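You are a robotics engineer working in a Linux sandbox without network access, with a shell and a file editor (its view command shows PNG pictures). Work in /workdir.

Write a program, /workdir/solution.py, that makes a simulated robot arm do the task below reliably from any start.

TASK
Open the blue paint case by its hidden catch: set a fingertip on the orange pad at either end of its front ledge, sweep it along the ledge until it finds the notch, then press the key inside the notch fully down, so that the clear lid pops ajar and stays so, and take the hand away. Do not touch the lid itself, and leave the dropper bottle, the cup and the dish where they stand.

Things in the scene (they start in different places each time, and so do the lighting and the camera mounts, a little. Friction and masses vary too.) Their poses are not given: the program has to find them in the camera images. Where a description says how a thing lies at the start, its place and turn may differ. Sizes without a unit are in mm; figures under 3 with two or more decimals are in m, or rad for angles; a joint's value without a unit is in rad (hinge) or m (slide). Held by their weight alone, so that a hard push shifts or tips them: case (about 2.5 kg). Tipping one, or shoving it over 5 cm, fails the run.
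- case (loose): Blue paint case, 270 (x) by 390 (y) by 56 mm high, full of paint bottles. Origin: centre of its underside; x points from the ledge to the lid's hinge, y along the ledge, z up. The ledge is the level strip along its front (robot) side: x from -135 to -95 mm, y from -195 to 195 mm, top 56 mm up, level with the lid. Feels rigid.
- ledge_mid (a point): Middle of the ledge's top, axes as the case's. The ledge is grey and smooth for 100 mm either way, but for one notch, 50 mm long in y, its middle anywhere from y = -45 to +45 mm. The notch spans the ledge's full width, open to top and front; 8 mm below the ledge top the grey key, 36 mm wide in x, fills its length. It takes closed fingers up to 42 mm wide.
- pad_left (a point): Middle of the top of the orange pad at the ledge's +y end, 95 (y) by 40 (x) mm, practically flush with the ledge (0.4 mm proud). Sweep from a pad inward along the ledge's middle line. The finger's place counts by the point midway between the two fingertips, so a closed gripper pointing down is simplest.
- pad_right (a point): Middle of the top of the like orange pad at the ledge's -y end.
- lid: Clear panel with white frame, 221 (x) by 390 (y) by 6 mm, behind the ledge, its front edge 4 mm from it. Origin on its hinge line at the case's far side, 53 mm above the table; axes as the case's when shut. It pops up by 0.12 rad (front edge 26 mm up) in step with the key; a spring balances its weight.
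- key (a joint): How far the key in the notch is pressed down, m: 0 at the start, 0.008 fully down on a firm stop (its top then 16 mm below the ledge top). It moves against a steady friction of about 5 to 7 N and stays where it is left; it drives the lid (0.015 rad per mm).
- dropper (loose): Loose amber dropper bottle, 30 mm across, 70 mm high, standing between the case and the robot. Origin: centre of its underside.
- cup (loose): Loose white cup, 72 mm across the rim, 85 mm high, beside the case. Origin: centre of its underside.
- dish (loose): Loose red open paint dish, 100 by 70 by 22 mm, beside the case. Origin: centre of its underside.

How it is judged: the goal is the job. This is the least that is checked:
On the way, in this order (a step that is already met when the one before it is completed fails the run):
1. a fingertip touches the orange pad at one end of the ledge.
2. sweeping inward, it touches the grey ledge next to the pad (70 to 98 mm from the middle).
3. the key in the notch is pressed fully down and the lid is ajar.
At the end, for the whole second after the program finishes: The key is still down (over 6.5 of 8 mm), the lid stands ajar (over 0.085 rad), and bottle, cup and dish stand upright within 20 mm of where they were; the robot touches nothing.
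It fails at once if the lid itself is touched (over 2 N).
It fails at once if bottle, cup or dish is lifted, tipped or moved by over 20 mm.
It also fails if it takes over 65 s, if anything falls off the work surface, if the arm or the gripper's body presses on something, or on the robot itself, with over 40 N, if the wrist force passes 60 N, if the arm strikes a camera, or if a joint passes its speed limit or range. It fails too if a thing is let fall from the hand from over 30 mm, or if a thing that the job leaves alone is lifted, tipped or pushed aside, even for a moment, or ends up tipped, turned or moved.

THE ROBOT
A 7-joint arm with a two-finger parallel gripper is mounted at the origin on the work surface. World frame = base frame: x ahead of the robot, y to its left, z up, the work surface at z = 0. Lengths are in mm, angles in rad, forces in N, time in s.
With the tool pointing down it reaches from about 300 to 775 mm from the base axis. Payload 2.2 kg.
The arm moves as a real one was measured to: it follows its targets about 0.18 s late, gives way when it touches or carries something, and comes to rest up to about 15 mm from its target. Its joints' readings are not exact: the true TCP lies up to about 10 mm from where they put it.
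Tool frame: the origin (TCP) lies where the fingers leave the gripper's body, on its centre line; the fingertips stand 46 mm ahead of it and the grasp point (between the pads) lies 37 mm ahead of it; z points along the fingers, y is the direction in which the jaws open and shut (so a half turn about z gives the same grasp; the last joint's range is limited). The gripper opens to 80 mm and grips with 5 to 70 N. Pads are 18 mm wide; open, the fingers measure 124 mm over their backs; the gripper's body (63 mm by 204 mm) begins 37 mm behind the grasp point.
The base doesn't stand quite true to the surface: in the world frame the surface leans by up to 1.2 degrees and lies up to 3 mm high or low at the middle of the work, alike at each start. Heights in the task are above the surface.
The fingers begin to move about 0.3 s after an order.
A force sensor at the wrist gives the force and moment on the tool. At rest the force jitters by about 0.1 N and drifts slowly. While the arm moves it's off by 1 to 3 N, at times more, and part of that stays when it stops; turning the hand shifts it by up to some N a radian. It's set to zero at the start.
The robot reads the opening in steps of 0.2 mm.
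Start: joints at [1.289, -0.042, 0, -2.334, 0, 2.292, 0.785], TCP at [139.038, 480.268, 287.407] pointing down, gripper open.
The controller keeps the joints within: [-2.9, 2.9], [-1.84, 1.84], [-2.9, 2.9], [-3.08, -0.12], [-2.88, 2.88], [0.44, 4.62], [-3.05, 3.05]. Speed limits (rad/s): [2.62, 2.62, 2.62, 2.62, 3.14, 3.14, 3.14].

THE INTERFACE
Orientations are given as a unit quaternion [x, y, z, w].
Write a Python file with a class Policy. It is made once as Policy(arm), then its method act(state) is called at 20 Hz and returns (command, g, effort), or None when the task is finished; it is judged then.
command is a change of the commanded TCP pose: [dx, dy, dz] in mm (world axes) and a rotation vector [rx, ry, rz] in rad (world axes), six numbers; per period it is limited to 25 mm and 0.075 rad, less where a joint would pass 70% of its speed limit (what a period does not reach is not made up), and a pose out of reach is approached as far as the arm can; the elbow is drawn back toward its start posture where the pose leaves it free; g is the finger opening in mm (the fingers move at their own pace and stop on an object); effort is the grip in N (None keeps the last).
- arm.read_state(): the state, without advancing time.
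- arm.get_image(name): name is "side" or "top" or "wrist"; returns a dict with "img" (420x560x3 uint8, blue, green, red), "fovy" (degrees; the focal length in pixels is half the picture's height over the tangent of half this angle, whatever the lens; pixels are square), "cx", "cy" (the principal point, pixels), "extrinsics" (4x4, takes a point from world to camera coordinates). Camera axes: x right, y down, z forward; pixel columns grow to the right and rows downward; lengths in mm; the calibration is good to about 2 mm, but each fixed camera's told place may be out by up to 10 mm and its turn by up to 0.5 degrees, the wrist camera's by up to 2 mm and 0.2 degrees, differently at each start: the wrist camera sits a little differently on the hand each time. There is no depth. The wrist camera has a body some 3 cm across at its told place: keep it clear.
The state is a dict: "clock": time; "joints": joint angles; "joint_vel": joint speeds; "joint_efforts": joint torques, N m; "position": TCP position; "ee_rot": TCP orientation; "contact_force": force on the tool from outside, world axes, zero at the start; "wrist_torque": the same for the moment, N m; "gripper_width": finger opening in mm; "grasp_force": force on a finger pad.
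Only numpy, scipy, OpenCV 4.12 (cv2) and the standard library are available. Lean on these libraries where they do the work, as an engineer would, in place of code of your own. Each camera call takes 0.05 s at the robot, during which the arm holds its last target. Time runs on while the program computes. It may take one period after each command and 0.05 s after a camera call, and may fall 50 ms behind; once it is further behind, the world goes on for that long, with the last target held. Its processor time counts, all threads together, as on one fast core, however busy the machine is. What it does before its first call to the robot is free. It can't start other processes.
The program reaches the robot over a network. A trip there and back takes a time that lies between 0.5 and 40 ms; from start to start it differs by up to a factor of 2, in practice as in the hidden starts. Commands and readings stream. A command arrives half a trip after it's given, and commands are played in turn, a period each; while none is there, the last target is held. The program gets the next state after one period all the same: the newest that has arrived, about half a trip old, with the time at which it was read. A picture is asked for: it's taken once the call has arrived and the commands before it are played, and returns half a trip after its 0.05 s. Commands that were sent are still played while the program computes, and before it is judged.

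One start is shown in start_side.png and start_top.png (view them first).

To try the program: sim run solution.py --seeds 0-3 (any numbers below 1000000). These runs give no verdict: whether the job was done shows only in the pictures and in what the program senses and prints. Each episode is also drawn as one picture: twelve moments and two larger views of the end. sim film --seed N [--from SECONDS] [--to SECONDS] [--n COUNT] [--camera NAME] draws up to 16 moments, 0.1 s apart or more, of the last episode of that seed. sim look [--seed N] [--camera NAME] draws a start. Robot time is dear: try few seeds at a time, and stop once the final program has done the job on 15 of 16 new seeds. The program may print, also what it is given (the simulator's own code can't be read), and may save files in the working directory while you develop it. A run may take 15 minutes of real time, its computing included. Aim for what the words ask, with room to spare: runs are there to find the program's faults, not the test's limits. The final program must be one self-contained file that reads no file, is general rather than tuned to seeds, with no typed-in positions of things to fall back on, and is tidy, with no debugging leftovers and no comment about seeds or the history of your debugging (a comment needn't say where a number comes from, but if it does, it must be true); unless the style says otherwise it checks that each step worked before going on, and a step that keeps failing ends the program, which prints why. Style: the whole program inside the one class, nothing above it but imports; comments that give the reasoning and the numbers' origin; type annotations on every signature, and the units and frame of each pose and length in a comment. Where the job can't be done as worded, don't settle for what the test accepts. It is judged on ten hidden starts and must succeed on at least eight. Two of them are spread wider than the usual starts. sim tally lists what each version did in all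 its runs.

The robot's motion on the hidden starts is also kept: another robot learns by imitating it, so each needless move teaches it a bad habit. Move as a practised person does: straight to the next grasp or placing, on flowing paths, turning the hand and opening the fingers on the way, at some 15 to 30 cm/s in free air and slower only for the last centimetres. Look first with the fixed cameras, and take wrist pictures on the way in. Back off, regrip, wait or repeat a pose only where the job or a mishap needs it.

View /workdir/start_side.png

View /workdir/start_top.png

```bash
cd /workdir; ls -la; sim --help; sim run --help; sim look --help; sim film --help; nproc; python3 -V
```

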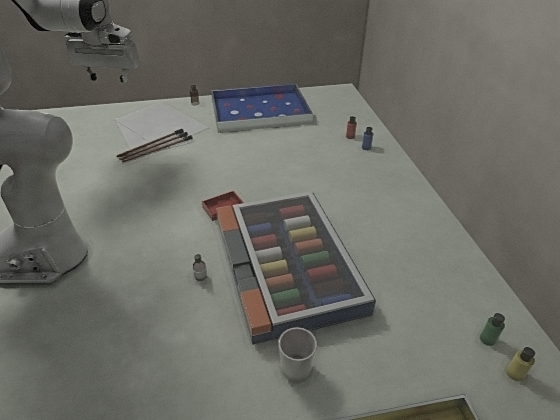

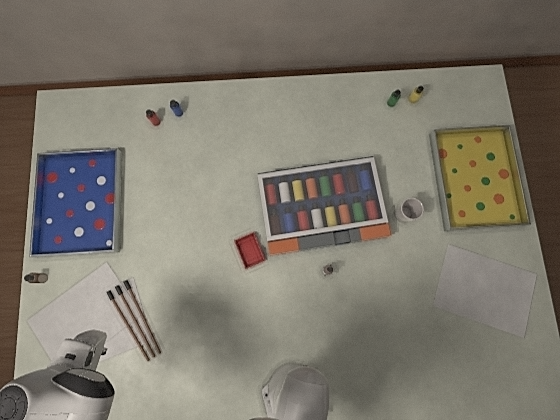

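```text
total 624
drwxr-xr-x  3 agent agent   4096 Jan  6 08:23 .
drwxr-xr-x 23 root  root    4096 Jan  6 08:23 ..
drwxr-xr-x  2 agent agent   4096 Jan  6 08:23 pics
-rw-r--r--  1 agent agent 301006 Jan  1  1970 start_side.png
-rw-r--r--  1 agent agent 322146 Jan  1  1970 start_top.png
usage: sim [-h] {run,look,film,tally} ...

positional arguments:
  {run,look,film,tally}

options:
  -h, --help            show this help message and exit
usage: sim run [-h] [--seeds SEEDS] [--film] program

positional arguments:
  program

options:
  -h, --help     show this help message and exit
  --seeds SEEDS
  --film
usage: sim look [-h] [--seed SEED] [--camera CAMERA]

options:
  -h, --help       show this help message and exit
  --seed SEED
  --camera CAMERA
usage: sim film [-h] [--seed SEED] [--from START] [--to STOP] [--n N]
                [--camera CAMERA]

options:
  -h, --help       show this help message and exit
  --seed SEED
  --from START
  --to STOP
  --n N
  --camera CAMERA
4
Python 3.13.15
```

```bash
cd /workdir; for s in 1 2 3; do sim look --seed $s; done; sim look --seed 1 --camera wrist; ls pics; sim tally
```

```text
picture: /workdir/pics/look_1.png
picture: /workdir/pics/look_2.png
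picture: /workdir/pics/look_3.png
picture: /workdir/pics/look_4.png
look_1.png
look_2.png
look_3.png
look_4.png
no runs yet
```

View /workdir/pics/look_1.png

View /workdir/pics/look_2.png

View /workdir/pics/look_3.png

View /workdir/pics/look_4.png

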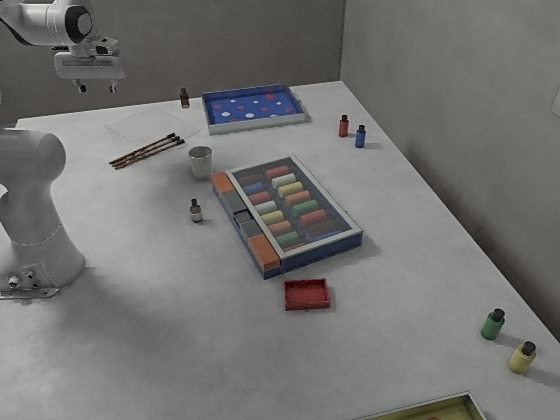

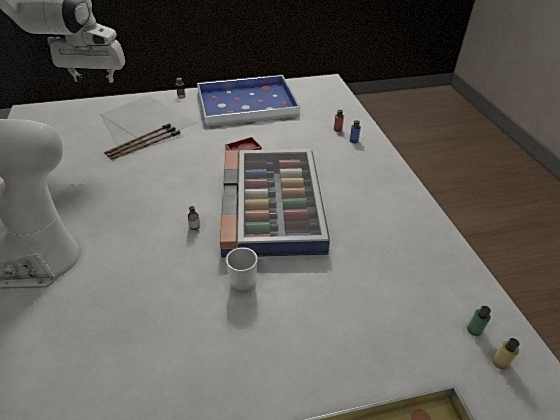

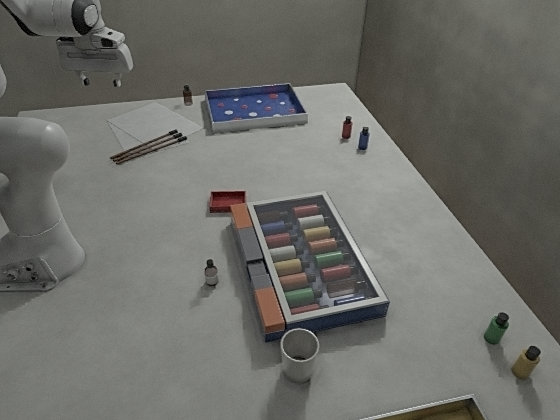

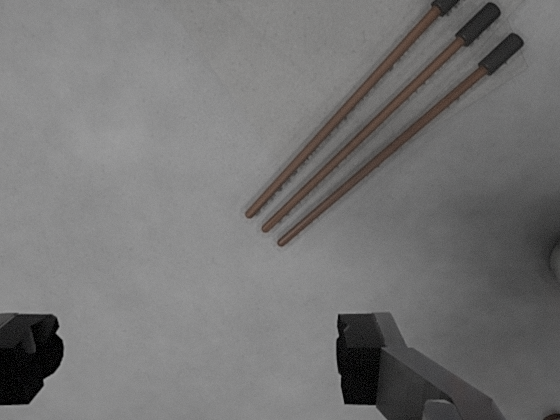

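```bash
cd /workdir; mkdir -p data; cat > probe.py <<'E'
import numpy as np, pickle, time, os
class Policy:
    def __init__(s, arm):
        s.arm=arm
    def act(s, st):
        d={n:s.arm.get_image(n) for n in ("top","side","wrist")}
        d["state"]=st
        k=len([f for f in os.listdir("/workdir/data") if f.startswith("s")])
        name="/workdir/data/s%d.pkl"%time.time_ns()
        pickle.dump(d,open(name,"wb"))
        print(name)
        if k==0:
            np.set_printoptions(precision=3,suppress=True)
            print(st)
            for n in ("top","side","wrist"): print(n,{a:b for a,b in d[n].items() if a!="img"})
        return None
E
sim run probe.py --seeds 0-11; ls data
```

```text
seed 0: ran (1.47 s)
  peaks (forces smoothed over 0.04 s; joint_speed as a share of its limit): {'wrist_N': 0.03, 'joint_speed': 0.0}
  printed:
    /workdir/data/s1799223900783786297.pkl
seed 1: ran (1.49 s)
  peaks (forces smoothed over 0.04 s; joint_speed as a share of its limit): {'wrist_N': 0.03, 'joint_speed': 0.0}
  printed:
    /workdir/data/s1799223900594513914.pkl
seed 2: ran (1.47 s)
  peaks (forces smoothed over 0.04 s; joint_speed as a share of its limit): {'wrist_N': 0.03, 'joint_speed': 0.0}
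  printed:
    /workdir/data/s1799223900577443409.pkl
seed 3: ran (1.47 s)
  peaks (forces smoothed over 0.04 s; joint_speed as a share of its limit): {'wrist_N': 0.03, 'joint_speed': 0.0}
  printed:
    /workdir/data/s1799223900519046407.pkl
    {'clock': 0.0, 'joints': array([ 1.289, -0.039,  0.   , -2.335,  0.   ,  2.292,  0.785]), 'joint_vel': array([ 0.   ,  0.001, -0.001, -0.002, -0.   , -0.002,  0.   ]), 'joint_efforts': array([ -0.16 , -27.227,  -0.213,  20.97 ,   0.473,   2.381,   0.016]), 'position': array([138.947, 479.983, 285.899]), 'ee_rot': array([ 0.799,  0.601, -0.001,  0.001]), 'contact_force': array([0., 0., 0.]), 'wrist_torque': array([-0.002, -0.002, -0.003]), 'grasp_force': 0.0, 'gripper_width': 80.608}
    top {'fovy': 59.803142801504606, 'cx': 282.6221018045953, 'cy': 205.8446312761991, 'extrinsics': array([[   0.089,   -0.996,    0.005,  -35.085],
           [  -0.977,   -0.089,   -0.196,  541.709],
           [   0.196,    0.013,   -0.981, 1123.323],
           [   0.   ,    0.   ,    0.   ,    1.   ]])}
    side {'fovy': 50.748825584101695, 'cx': 273.26225476264386, 'cy': 210.4176186317262, 'extrinsics': array([[   0.976,   -0.218,    0.005, -539.709],
           [  -0.137,   -0.63 ,   -0.764,  122.645],
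           [   0.17 ,    0.745,   -0.645, 1073.875],
           [   0.   ,    0.   ,    0.   ,    1.   ]])}
    wrist {'fovy': 58.7828687673207, 'cx': 285.1541649620687, 'cy': 209.04912349136055, 'extrinsics': array([[  0.96 ,  -0.279,   0.002, -24.77 ],
           [ -0.265,  -0.91 ,   0.318, 431.378],
           [ -0.087,  -0.306,  -0.948, 495.404],
           [  0.   ,   0.   ,   0.   ,   1.   ]])}
seed 4: ran (1.48 s)
  peaks (forces smoothed over 0.04 s; joint_speed as a share of its limit): {'wrist_N': 0.03, 'joint_speed': 0.0}
  printed:
    /workdir/data/s1799223903321518079.pkl
seed 5: ran (1.47 s)
  peaks (forces smoothed over 0.04 s; joint_speed as a share of its limit): {'wrist_N': 0.03, 'joint_speed': 0.0}
  printed:
    /workdir/data/s1799223903290431265.pkl
seed 6: ran (1.49 s)
  peaks (forces smoothed over 0.04 s; joint_speed as a share of its limit): {'wrist_N': 0.03, 'joint_speed': 0.0}
  printed:
    /workdir/data/s1799223903330502551.pkl
seed 7: ran (1.48 s)
  peaks (forces smoothed over 0.04 s; joint_speed as a share of its limit): {'wrist_N': 0.03, 'joint_speed': 0.0}
  printed:
    /workdir/data/s1799223903534769441.pkl
seed 8: ran (1.47 s)
  peaks (forces smoothed over 0.04 s; joint_speed as a share of its limit): {'wrist_N': 0.03, 'joint_speed': 0.0}
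  printed:
    /workdir/data/s1799223906306855278.pkl
seed 9: ran (1.48 s)
  peaks (forces smoothed over 0.04 s; joint_speed as a share of its limit): {'wrist_N': 0.03, 'joint_speed': 0.0}
  printed:
    /workdir/data/s1799223906314364531.pkl
seed 10: ran (1.47 s)
  peaks (forces smoothed over 0.04 s; joint_speed as a share of its limit): {'wrist_N': 0.03, 'joint_speed': 0.0}
  printed:
    /workdir/data/s1799223906399532160.pkl
seed 11: ran (1.49 s)
  peaks (forces smoothed over 0.04 s; joint_speed as a share of its limit): {'wrist_N': 0.03, 'joint_speed': 0.0}
  printed:
    /workdir/data/s1799223906766504644.pkl
12 run
s1799223900519046407.pkl
s1799223900577443409.pkl
s1799223900594513914.pkl
s1799223900783786297.pkl
s1799223903290431265.pkl
s1799223903321518079.pkl
s1799223903330502551.pkl
s1799223903534769441.pkl
s1799223906306855278.pkl
s1799223906314364531.pkl
s1799223906399532160.pkl
s1799223906766504644.pkl
```

```bash
cd /workdir; cat > v.py <<'E'
import pickle,glob,cv2,numpy as np
from scipy.spatial.transform import Rotation as R
np.set_printoptions(precision=3,suppress=True)
D=[pickle.load(open(f,'rb')) for f in sorted(glob.glob('data/s*.pkl'))]
def ortho(c,z,xs=(250,850),ys=(-400,400),s=1.6):
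    f=210/np.tan(np.radians(c['fovy'])/2);K=np.array([[f,0,c['cx']],[0,f,c['cy']],[0,0,1]]);E=c['extrinsics']
    A=np.array([[0,-s,xs[1]],[-s,0,ys[1]],[0,0,z],[0,0,1]])
    H=K@E[:3]@A
    return cv2.warpPerspective(c['img'],H,(int((ys[1]-ys[0])/s),int((xs[1]-xs[0])/s)),flags=cv2.WARP_INVERSE_MAP|cv2.INTER_CUBIC)
if __name__=='__main__':
  for n in('top','side'):
    o=[ortho(d[n],56) for d in D]
    cv2.imwrite(f'pics/o_{n}.png',np.vstack([np.hstack(o[i:i+4]) for i in(0,4,8)]))
  for d in D:
    st=d['state'];T=np.eye(4);T[:3,:3]=R.from_quat(st['ee_rot']).as_matrix();T[:3,3]=st['position']
    C=np.linalg.inv(T)@np.linalg.inv(d['wrist']['extrinsics'])
    print(C[:3,3],C[:3,2],C[:3,0],d['wrist']['fovy'],np.linalg.inv(d['top']['extrinsics'])[:3,3],np.linalg.inv(d['side']['extrinsics'])[:3,3])
  print(T)
E
python3 v.py
```

View /workdir/pics/o_top.png

View /workdir/pics/o_side.png

```text
[ 66.823  24.569 -46.607] [-0.315  0.001  0.949] [-0.     1.    -0.002] 58.7828687673207 [ 312.504   -1.506 1207.839] [ 360.998 -840.419  789.248]
[ 66.817  24.6   -46.601] [-0.315  0.001  0.949] [-0.001  1.    -0.001] 58.7828687673207 [ 299.94    15.043 1207.918] [ 378.77  -847.974  823.905]
[ 66.826  24.57  -46.616] [-0.315  0.001  0.949] [-0.001  1.    -0.002] 58.7828687673207 [ 284.956    0.05  1198.137] [ 381.279 -854.256  801.396]
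[ 66.827  24.572 -46.602] [-0.315  0.001  0.949] [-0.001  1.    -0.002] 58.7828687673207 [ 307.32   -11.941 1180.082] [ 381.527 -868.094  786.425]
[ 66.838  24.583 -46.618] [-0.315  0.001  0.949] [-0.001  1.    -0.002] 58.7828687673207 [ 296.939   10.636 1188.62 ] [ 362.141 -857.998  809.136]
[ 66.813  24.58  -46.599] [-0.315  0.001  0.949] [-0.001  1.    -0.002] 58.7828687673207 [ 286.84   -13.642 1199.699] [ 396.799 -882.85   815.829]
[ 66.821  24.556 -46.592] [-0.315  0.001  0.949] [-0.001  1.    -0.001] 58.7828687673207 [ 322.362  -14.39  1193.638] [ 380.119 -863.861  802.866]
[ 66.839  24.558 -46.635] [-0.315  0.001  0.949] [-0.001  1.    -0.002] 58.7828687673207 [ 280.673  -11.415 1183.151] [ 362.22  -870.241  809.386]
[ 66.815  24.549 -46.585] [-0.315  0.001  0.949] [-0.     1.    -0.002] 58.7828687673207 [ 318.893    5.304 1197.225] [ 395.215 -868.864  827.763]
[ 66.805  24.612 -46.563] [-0.315  0.001  0.949] [-0.001  1.    -0.001] 58.7828687673207 [ 299.963    0.248 1204.728] [ 394.002 -850.387  807.794]
[ 66.818  24.572 -46.618] [-0.315  0.001  0.949] [-0.001  1.    -0.002] 58.7828687673207 [ 324.196  -13.414 1208.975] [ 398.471 -846.013  828.105]
[ 66.838  24.571 -46.627] [-0.315  0.001  0.949] [-0.001  1.    -0.002] 58.7828687673207 [ 291.873   -9.541 1210.247] [ 389.923 -870.795  833.282]
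[[  0.278   0.961  -0.001 138.946]
 [  0.961  -0.278  -0.003 479.966]
 [ -0.003  -0.     -1.    285.877]
 [  0.      0.      0.      1.   ]]
```

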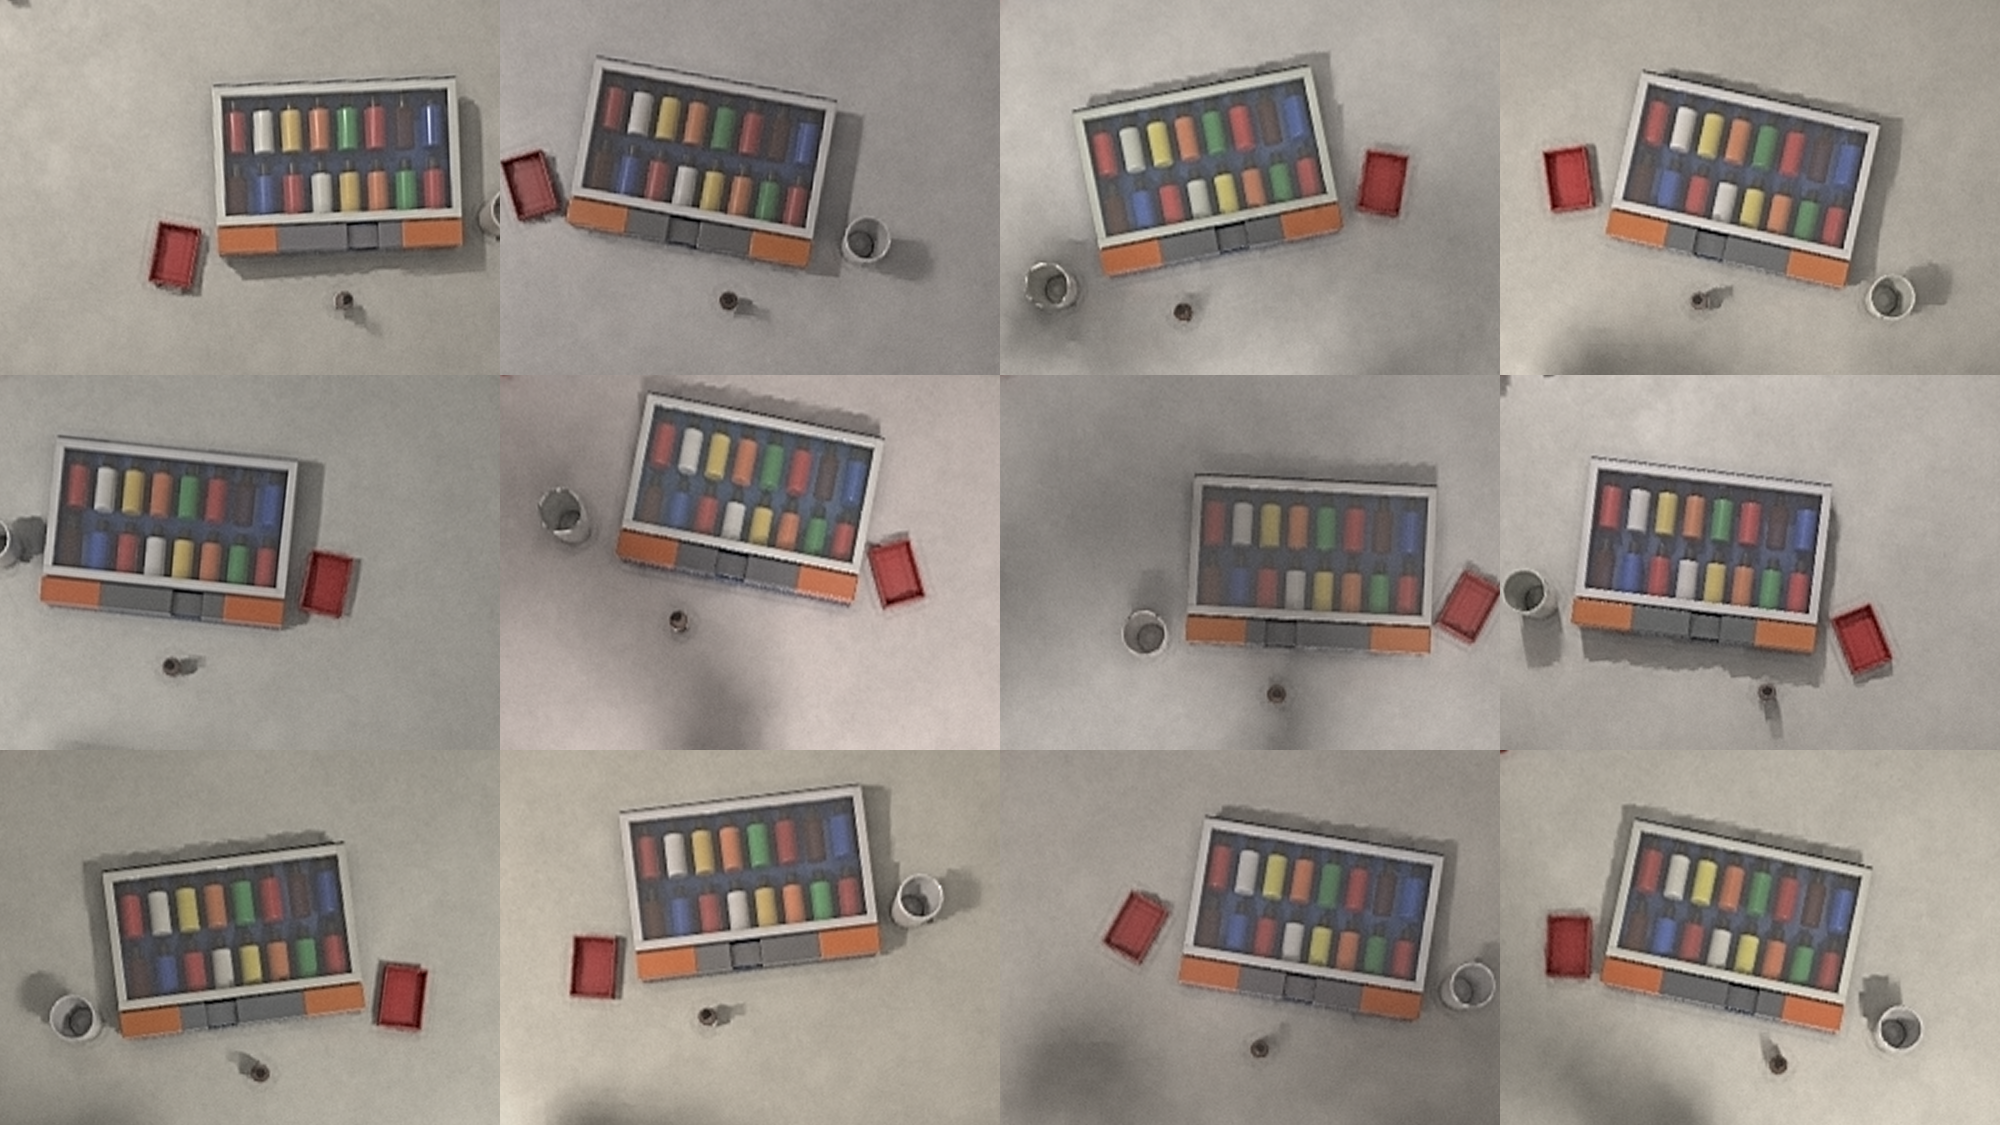

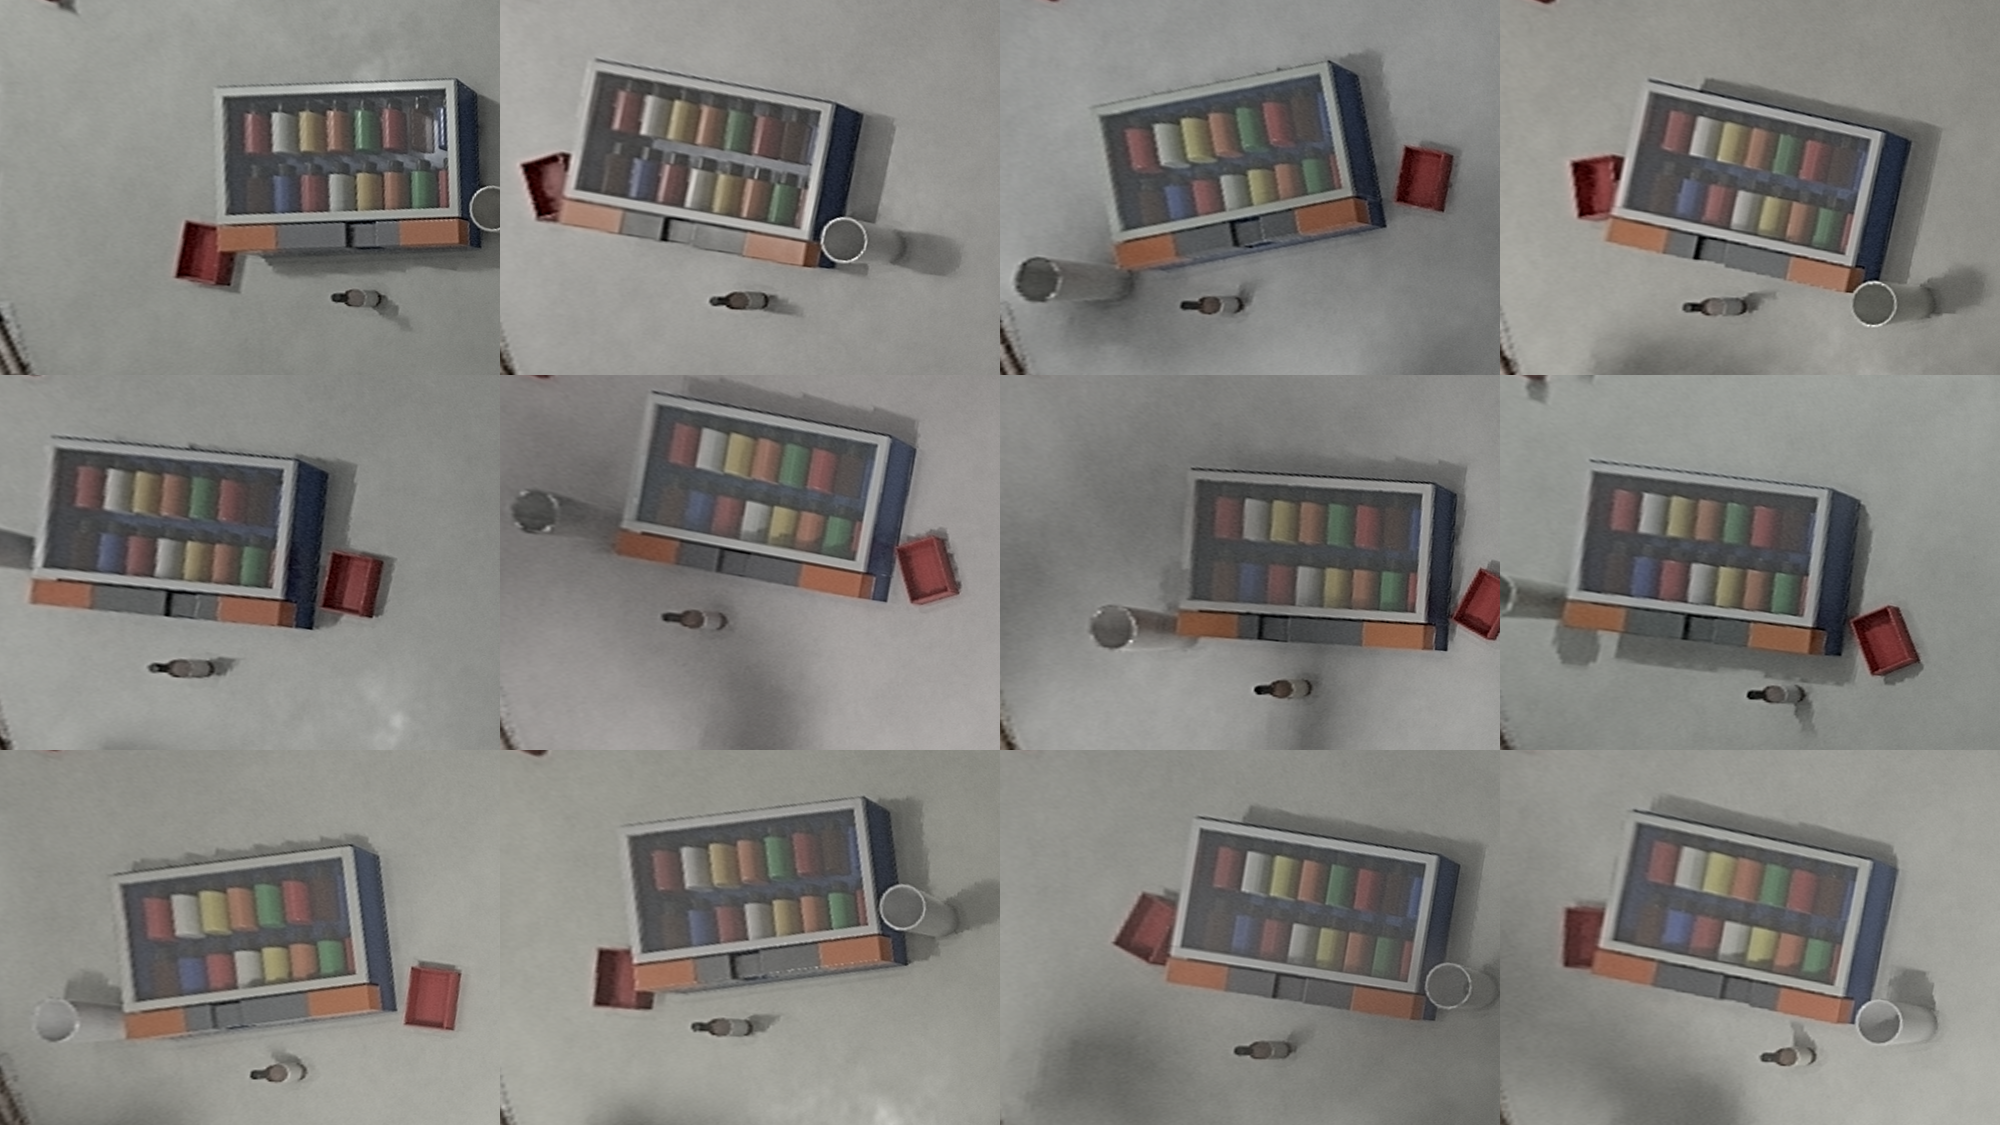

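```bash
cd /workdir; cat > h.py <<'E'
from v import *
for d in D:
    o=ortho(d['top'],56,s=2);hsv=cv2.cvtColor(cv2.GaussianBlur(o,(0,0),1),cv2.COLOR_BGR2HSV)
    m=cv2.inRange(hsv,(5,70,50),(20,255,255))
    out=[]
    for c in cv2.findContours(m,cv2.RETR_EXTERNAL,cv2.CHAIN_APPROX_NONE)[0]:
        if cv2.contourArea(c)*4>1000:
            (u,v),wh,a=cv2.minAreaRect(c);out.append((round(850-2*v),round(400-2*u),np.round(np.sort(wh)*2).tolist(),hsv[int(v),int(u)].tolist()))
    print(out)
E
python3 h.py
cat > probe2.py <<'E'
import numpy as np, pickle, time, cv2, itertools
from scipy.spatial.transform import Rotation as R
class Policy:
    def __init__(s, arm):
        s.arm=arm; s.g=s.run(); s.log=[]; s.pics=[]
    def act(s, st):
        s.st=st
        return next(s.g,None)
    def go(s,tip,rot):
        p=tip-rot.apply([0,0,46]); c=np.r_[p-s.p,(rot*s.r.inv()).as_rotvec()]; s.p=p; s.r=rot
        s.log.append((s.st,p,rot.as_quat())); return c,0,20
    def run(s):
        c=s.arm.get_image('top')
        f=210/np.tan(np.radians(c['fovy'])/2);K=np.array([[f,0,c['cx']],[0,f,c['cy']],[0,0,1]])
        H=K@c['extrinsics'][:3]@np.array([[0,-2,850],[-2,0,400],[0,0,56],[0,0,1]])
        o=cv2.warpPerspective(c['img'],H,(400,300),flags=cv2.WARP_INVERSE_MAP|1)
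        m=cv2.inRange(cv2.cvtColor(cv2.GaussianBlur(o,(0,0),1),cv2.COLOR_BGR2HSV),(5,70,50),(20,255,255))
        P=[]
        for k in cv2.findContours(m,0,1)[0]:
            if cv2.contourArea(k)*4>2800:
                (u,v),_,_=cv2.minAreaRect(k);P.append(np.array([850-2*v,400-2*u,56]))
        a,b=min(itertools.permutations(P,2),key=lambda q:abs(np.linalg.norm(q[0]-q[1])-295)+1000*(q[0][1]<q[1][1]))
        ey=(a-b)/np.linalg.norm(a-b); yaw=np.arctan2(-ey[0],ey[1])
        r1=R.from_euler('z',yaw)*R.from_euler('y',-0.17)*R.from_euler('x',np.pi)
        s.p=s.st['position'].copy(); s.r=r0=R.from_quat(s.st['ee_rot'])
        t0=s.p+r0.apply([0,0,46]); g=a-20*ey+[0,0,25]; via=g+[0,0,170]
        N=60
        for i in range(1,N+1):
            u=i/N; u=u*u*(3-2*u)
            w=min(1,i/(0.75*N)); w=w*w*(3-2*w)
            yield s.go((1-u)**2*t0+2*u*(1-u)*via+u*u*g,R.from_rotvec(w*(r1*r0.inv()).as_rotvec())*r0)
            if i in(34,42,50,58): s.pics.append((s.arm.get_image('wrist'),s.st,s.arm.read_state()))
        for i in range(20): yield s.go(g,r1)
        s.pics.append((s.arm.get_image('wrist'),s.st,s.arm.read_state()))
        for i in range(1,41): yield s.go(g-ey*3*i,r1)
        for i in range(15): yield s.go(g-ey*120,r1)
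        s.pics.append((s.arm.get_image('wrist'),s.st,s.arm.read_state()))
        n='/workdir/data/p%d.pkl'%time.time_ns(); print(n,a,b,yaw)
        pickle.dump((s.log,s.pics,a,b),open(n,'wb'))
E
sim run probe2.py --seeds 1-2
```

```text
[(466, 4, [51.0, 100.0], [10, 149, 176]), (477, -293, [50.0, 102.0], [10, 150, 168]), (546, -202, [36.0, 64.0], [9, 109, 188]), (546, -159, [38.0, 64.0], [20, 106, 188]), (643, -109, [34.0, 70.0], [9, 93, 209]), (643, -65, [34.0, 70.0], [20, 100, 197])]
[(453, -47, [49.0, 102.0], [10, 152, 146]), (507, 246, [49.0, 105.0], [10, 139, 156]), (539, 19, [37.0, 64.0], [9, 104, 165]), (658, 106, [70.0, 72.0], [10, 81, 66])]
[(439, 190, [48.0, 101.0], [10, 154, 174]), (497, -98, [48.0, 101.0], [10, 148, 159]), (550, -5, [33.0, 62.0], [9, 114, 179]), (630, 103, [33.0, 71.0], [9, 118, 188])]
[(421, -109, [48.0, 103.0], [10, 148, 186]), (485, 181, [48.0, 101.0], [11, 154, 191]), (509, -45, [36.0, 64.0], [10, 120, 195]), (627, 22, [36.0, 71.0], [10, 119, 189])]
[(474, -5, [46.0, 102.0], [9, 155, 153]), (504, 287, [46.0, 99.0], [9, 145, 165]), (553, 66, [35.0, 63.0], [8, 112, 161]), (662, 145, [35.0, 69.0], [8, 114, 157])]
[(517, -122, [48.0, 99.0], [9, 143, 191]), (572, 164, [50.0, 100.0], [9, 152, 143]), (601, -59, [33.0, 59.0], [9, 114, 181]), (713, 8, [30.0, 73.0], [8, 114, 177])]
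[(428, -240, [45.0, 98.0], [10, 129, 164]), (443, 54, [44.0, 97.0], [10, 134, 141]), (503, -161, [26.0, 58.0], [10, 100, 143]), (609, -77, [26.0, 62.0], [10, 102, 140])]
[(433, -57, [49.0, 103.0], [10, 147, 168]), (467, 236, [49.0, 100.0], [10, 146, 169]), (514, 13, [31.0, 63.0], [9, 112, 175]), (624, 90, [32.0, 72.0], [9, 107, 179])]
[(415, 161, [48.0, 103.0], [11, 153, 152]), (452, -134, [48.0, 100.0], [11, 148, 165]), (514, -46, [36.0, 64.0], [10, 117, 161]), (602, 56, [37.0, 73.0], [10, 117, 157])]
[(509, 133, [51.0, 102.0], [10, 155, 192]), (544, -160, [51.0, 105.0], [10, 156, 183]), (604, -46, [65.0, 83.0], [13, 67, 80]), (690, 76, [40.0, 72.0], [20, 110, 187]), (694, 34, [38.0, 73.0], [9, 120, 193])]
[(446, -226, [48.0, 100.0], [9, 141, 139]), (494, 65, [47.0, 99.0], [9, 144, 170]), (530, -155, [31.0, 62.0], [8, 113, 156]), (643, -82, [31.0, 71.0], [8, 115, 166])]
[(430, -99, [48.0, 101.0], [9, 153, 193]), (490, 190, [49.0, 104.0], [9, 158, 178]), (516, -39, [35.0, 65.0], [9, 120, 187]), (631, 30, [35.0, 72.0], [9, 118, 180])]
seed 1: ran (8.51 s)
  peaks (forces smoothed over 0.04 s; joint_speed as a share of its limit): {'wrist_N': 1.21, 'joint_speed': 0.17}
  printed:
    /workdir/data/p1799223970858108342.pkl [439.15383911 190.23075867  56.        ] [496.61541748 -98.0769043   56.        ] 0.19672860118333044
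seed 2: ran (8.48 s)
  peaks (forces smoothed over 0.04 s; joint_speed as a share of its limit): {'wrist_N': 1.12, 'joint_speed': 0.16}
  printed:
    /workdir/data/p1799223971634160374.pkl [506.80770874 246.03845215  56.        ] [452.53845215 -47.30770874  56.        ] -0.1829324809264075
seed 1 drawn, picture: /workdir/pics/film_14_1.png
seed 2 drawn, picture: /workdir/pics/film_14_2.png
2 run
```

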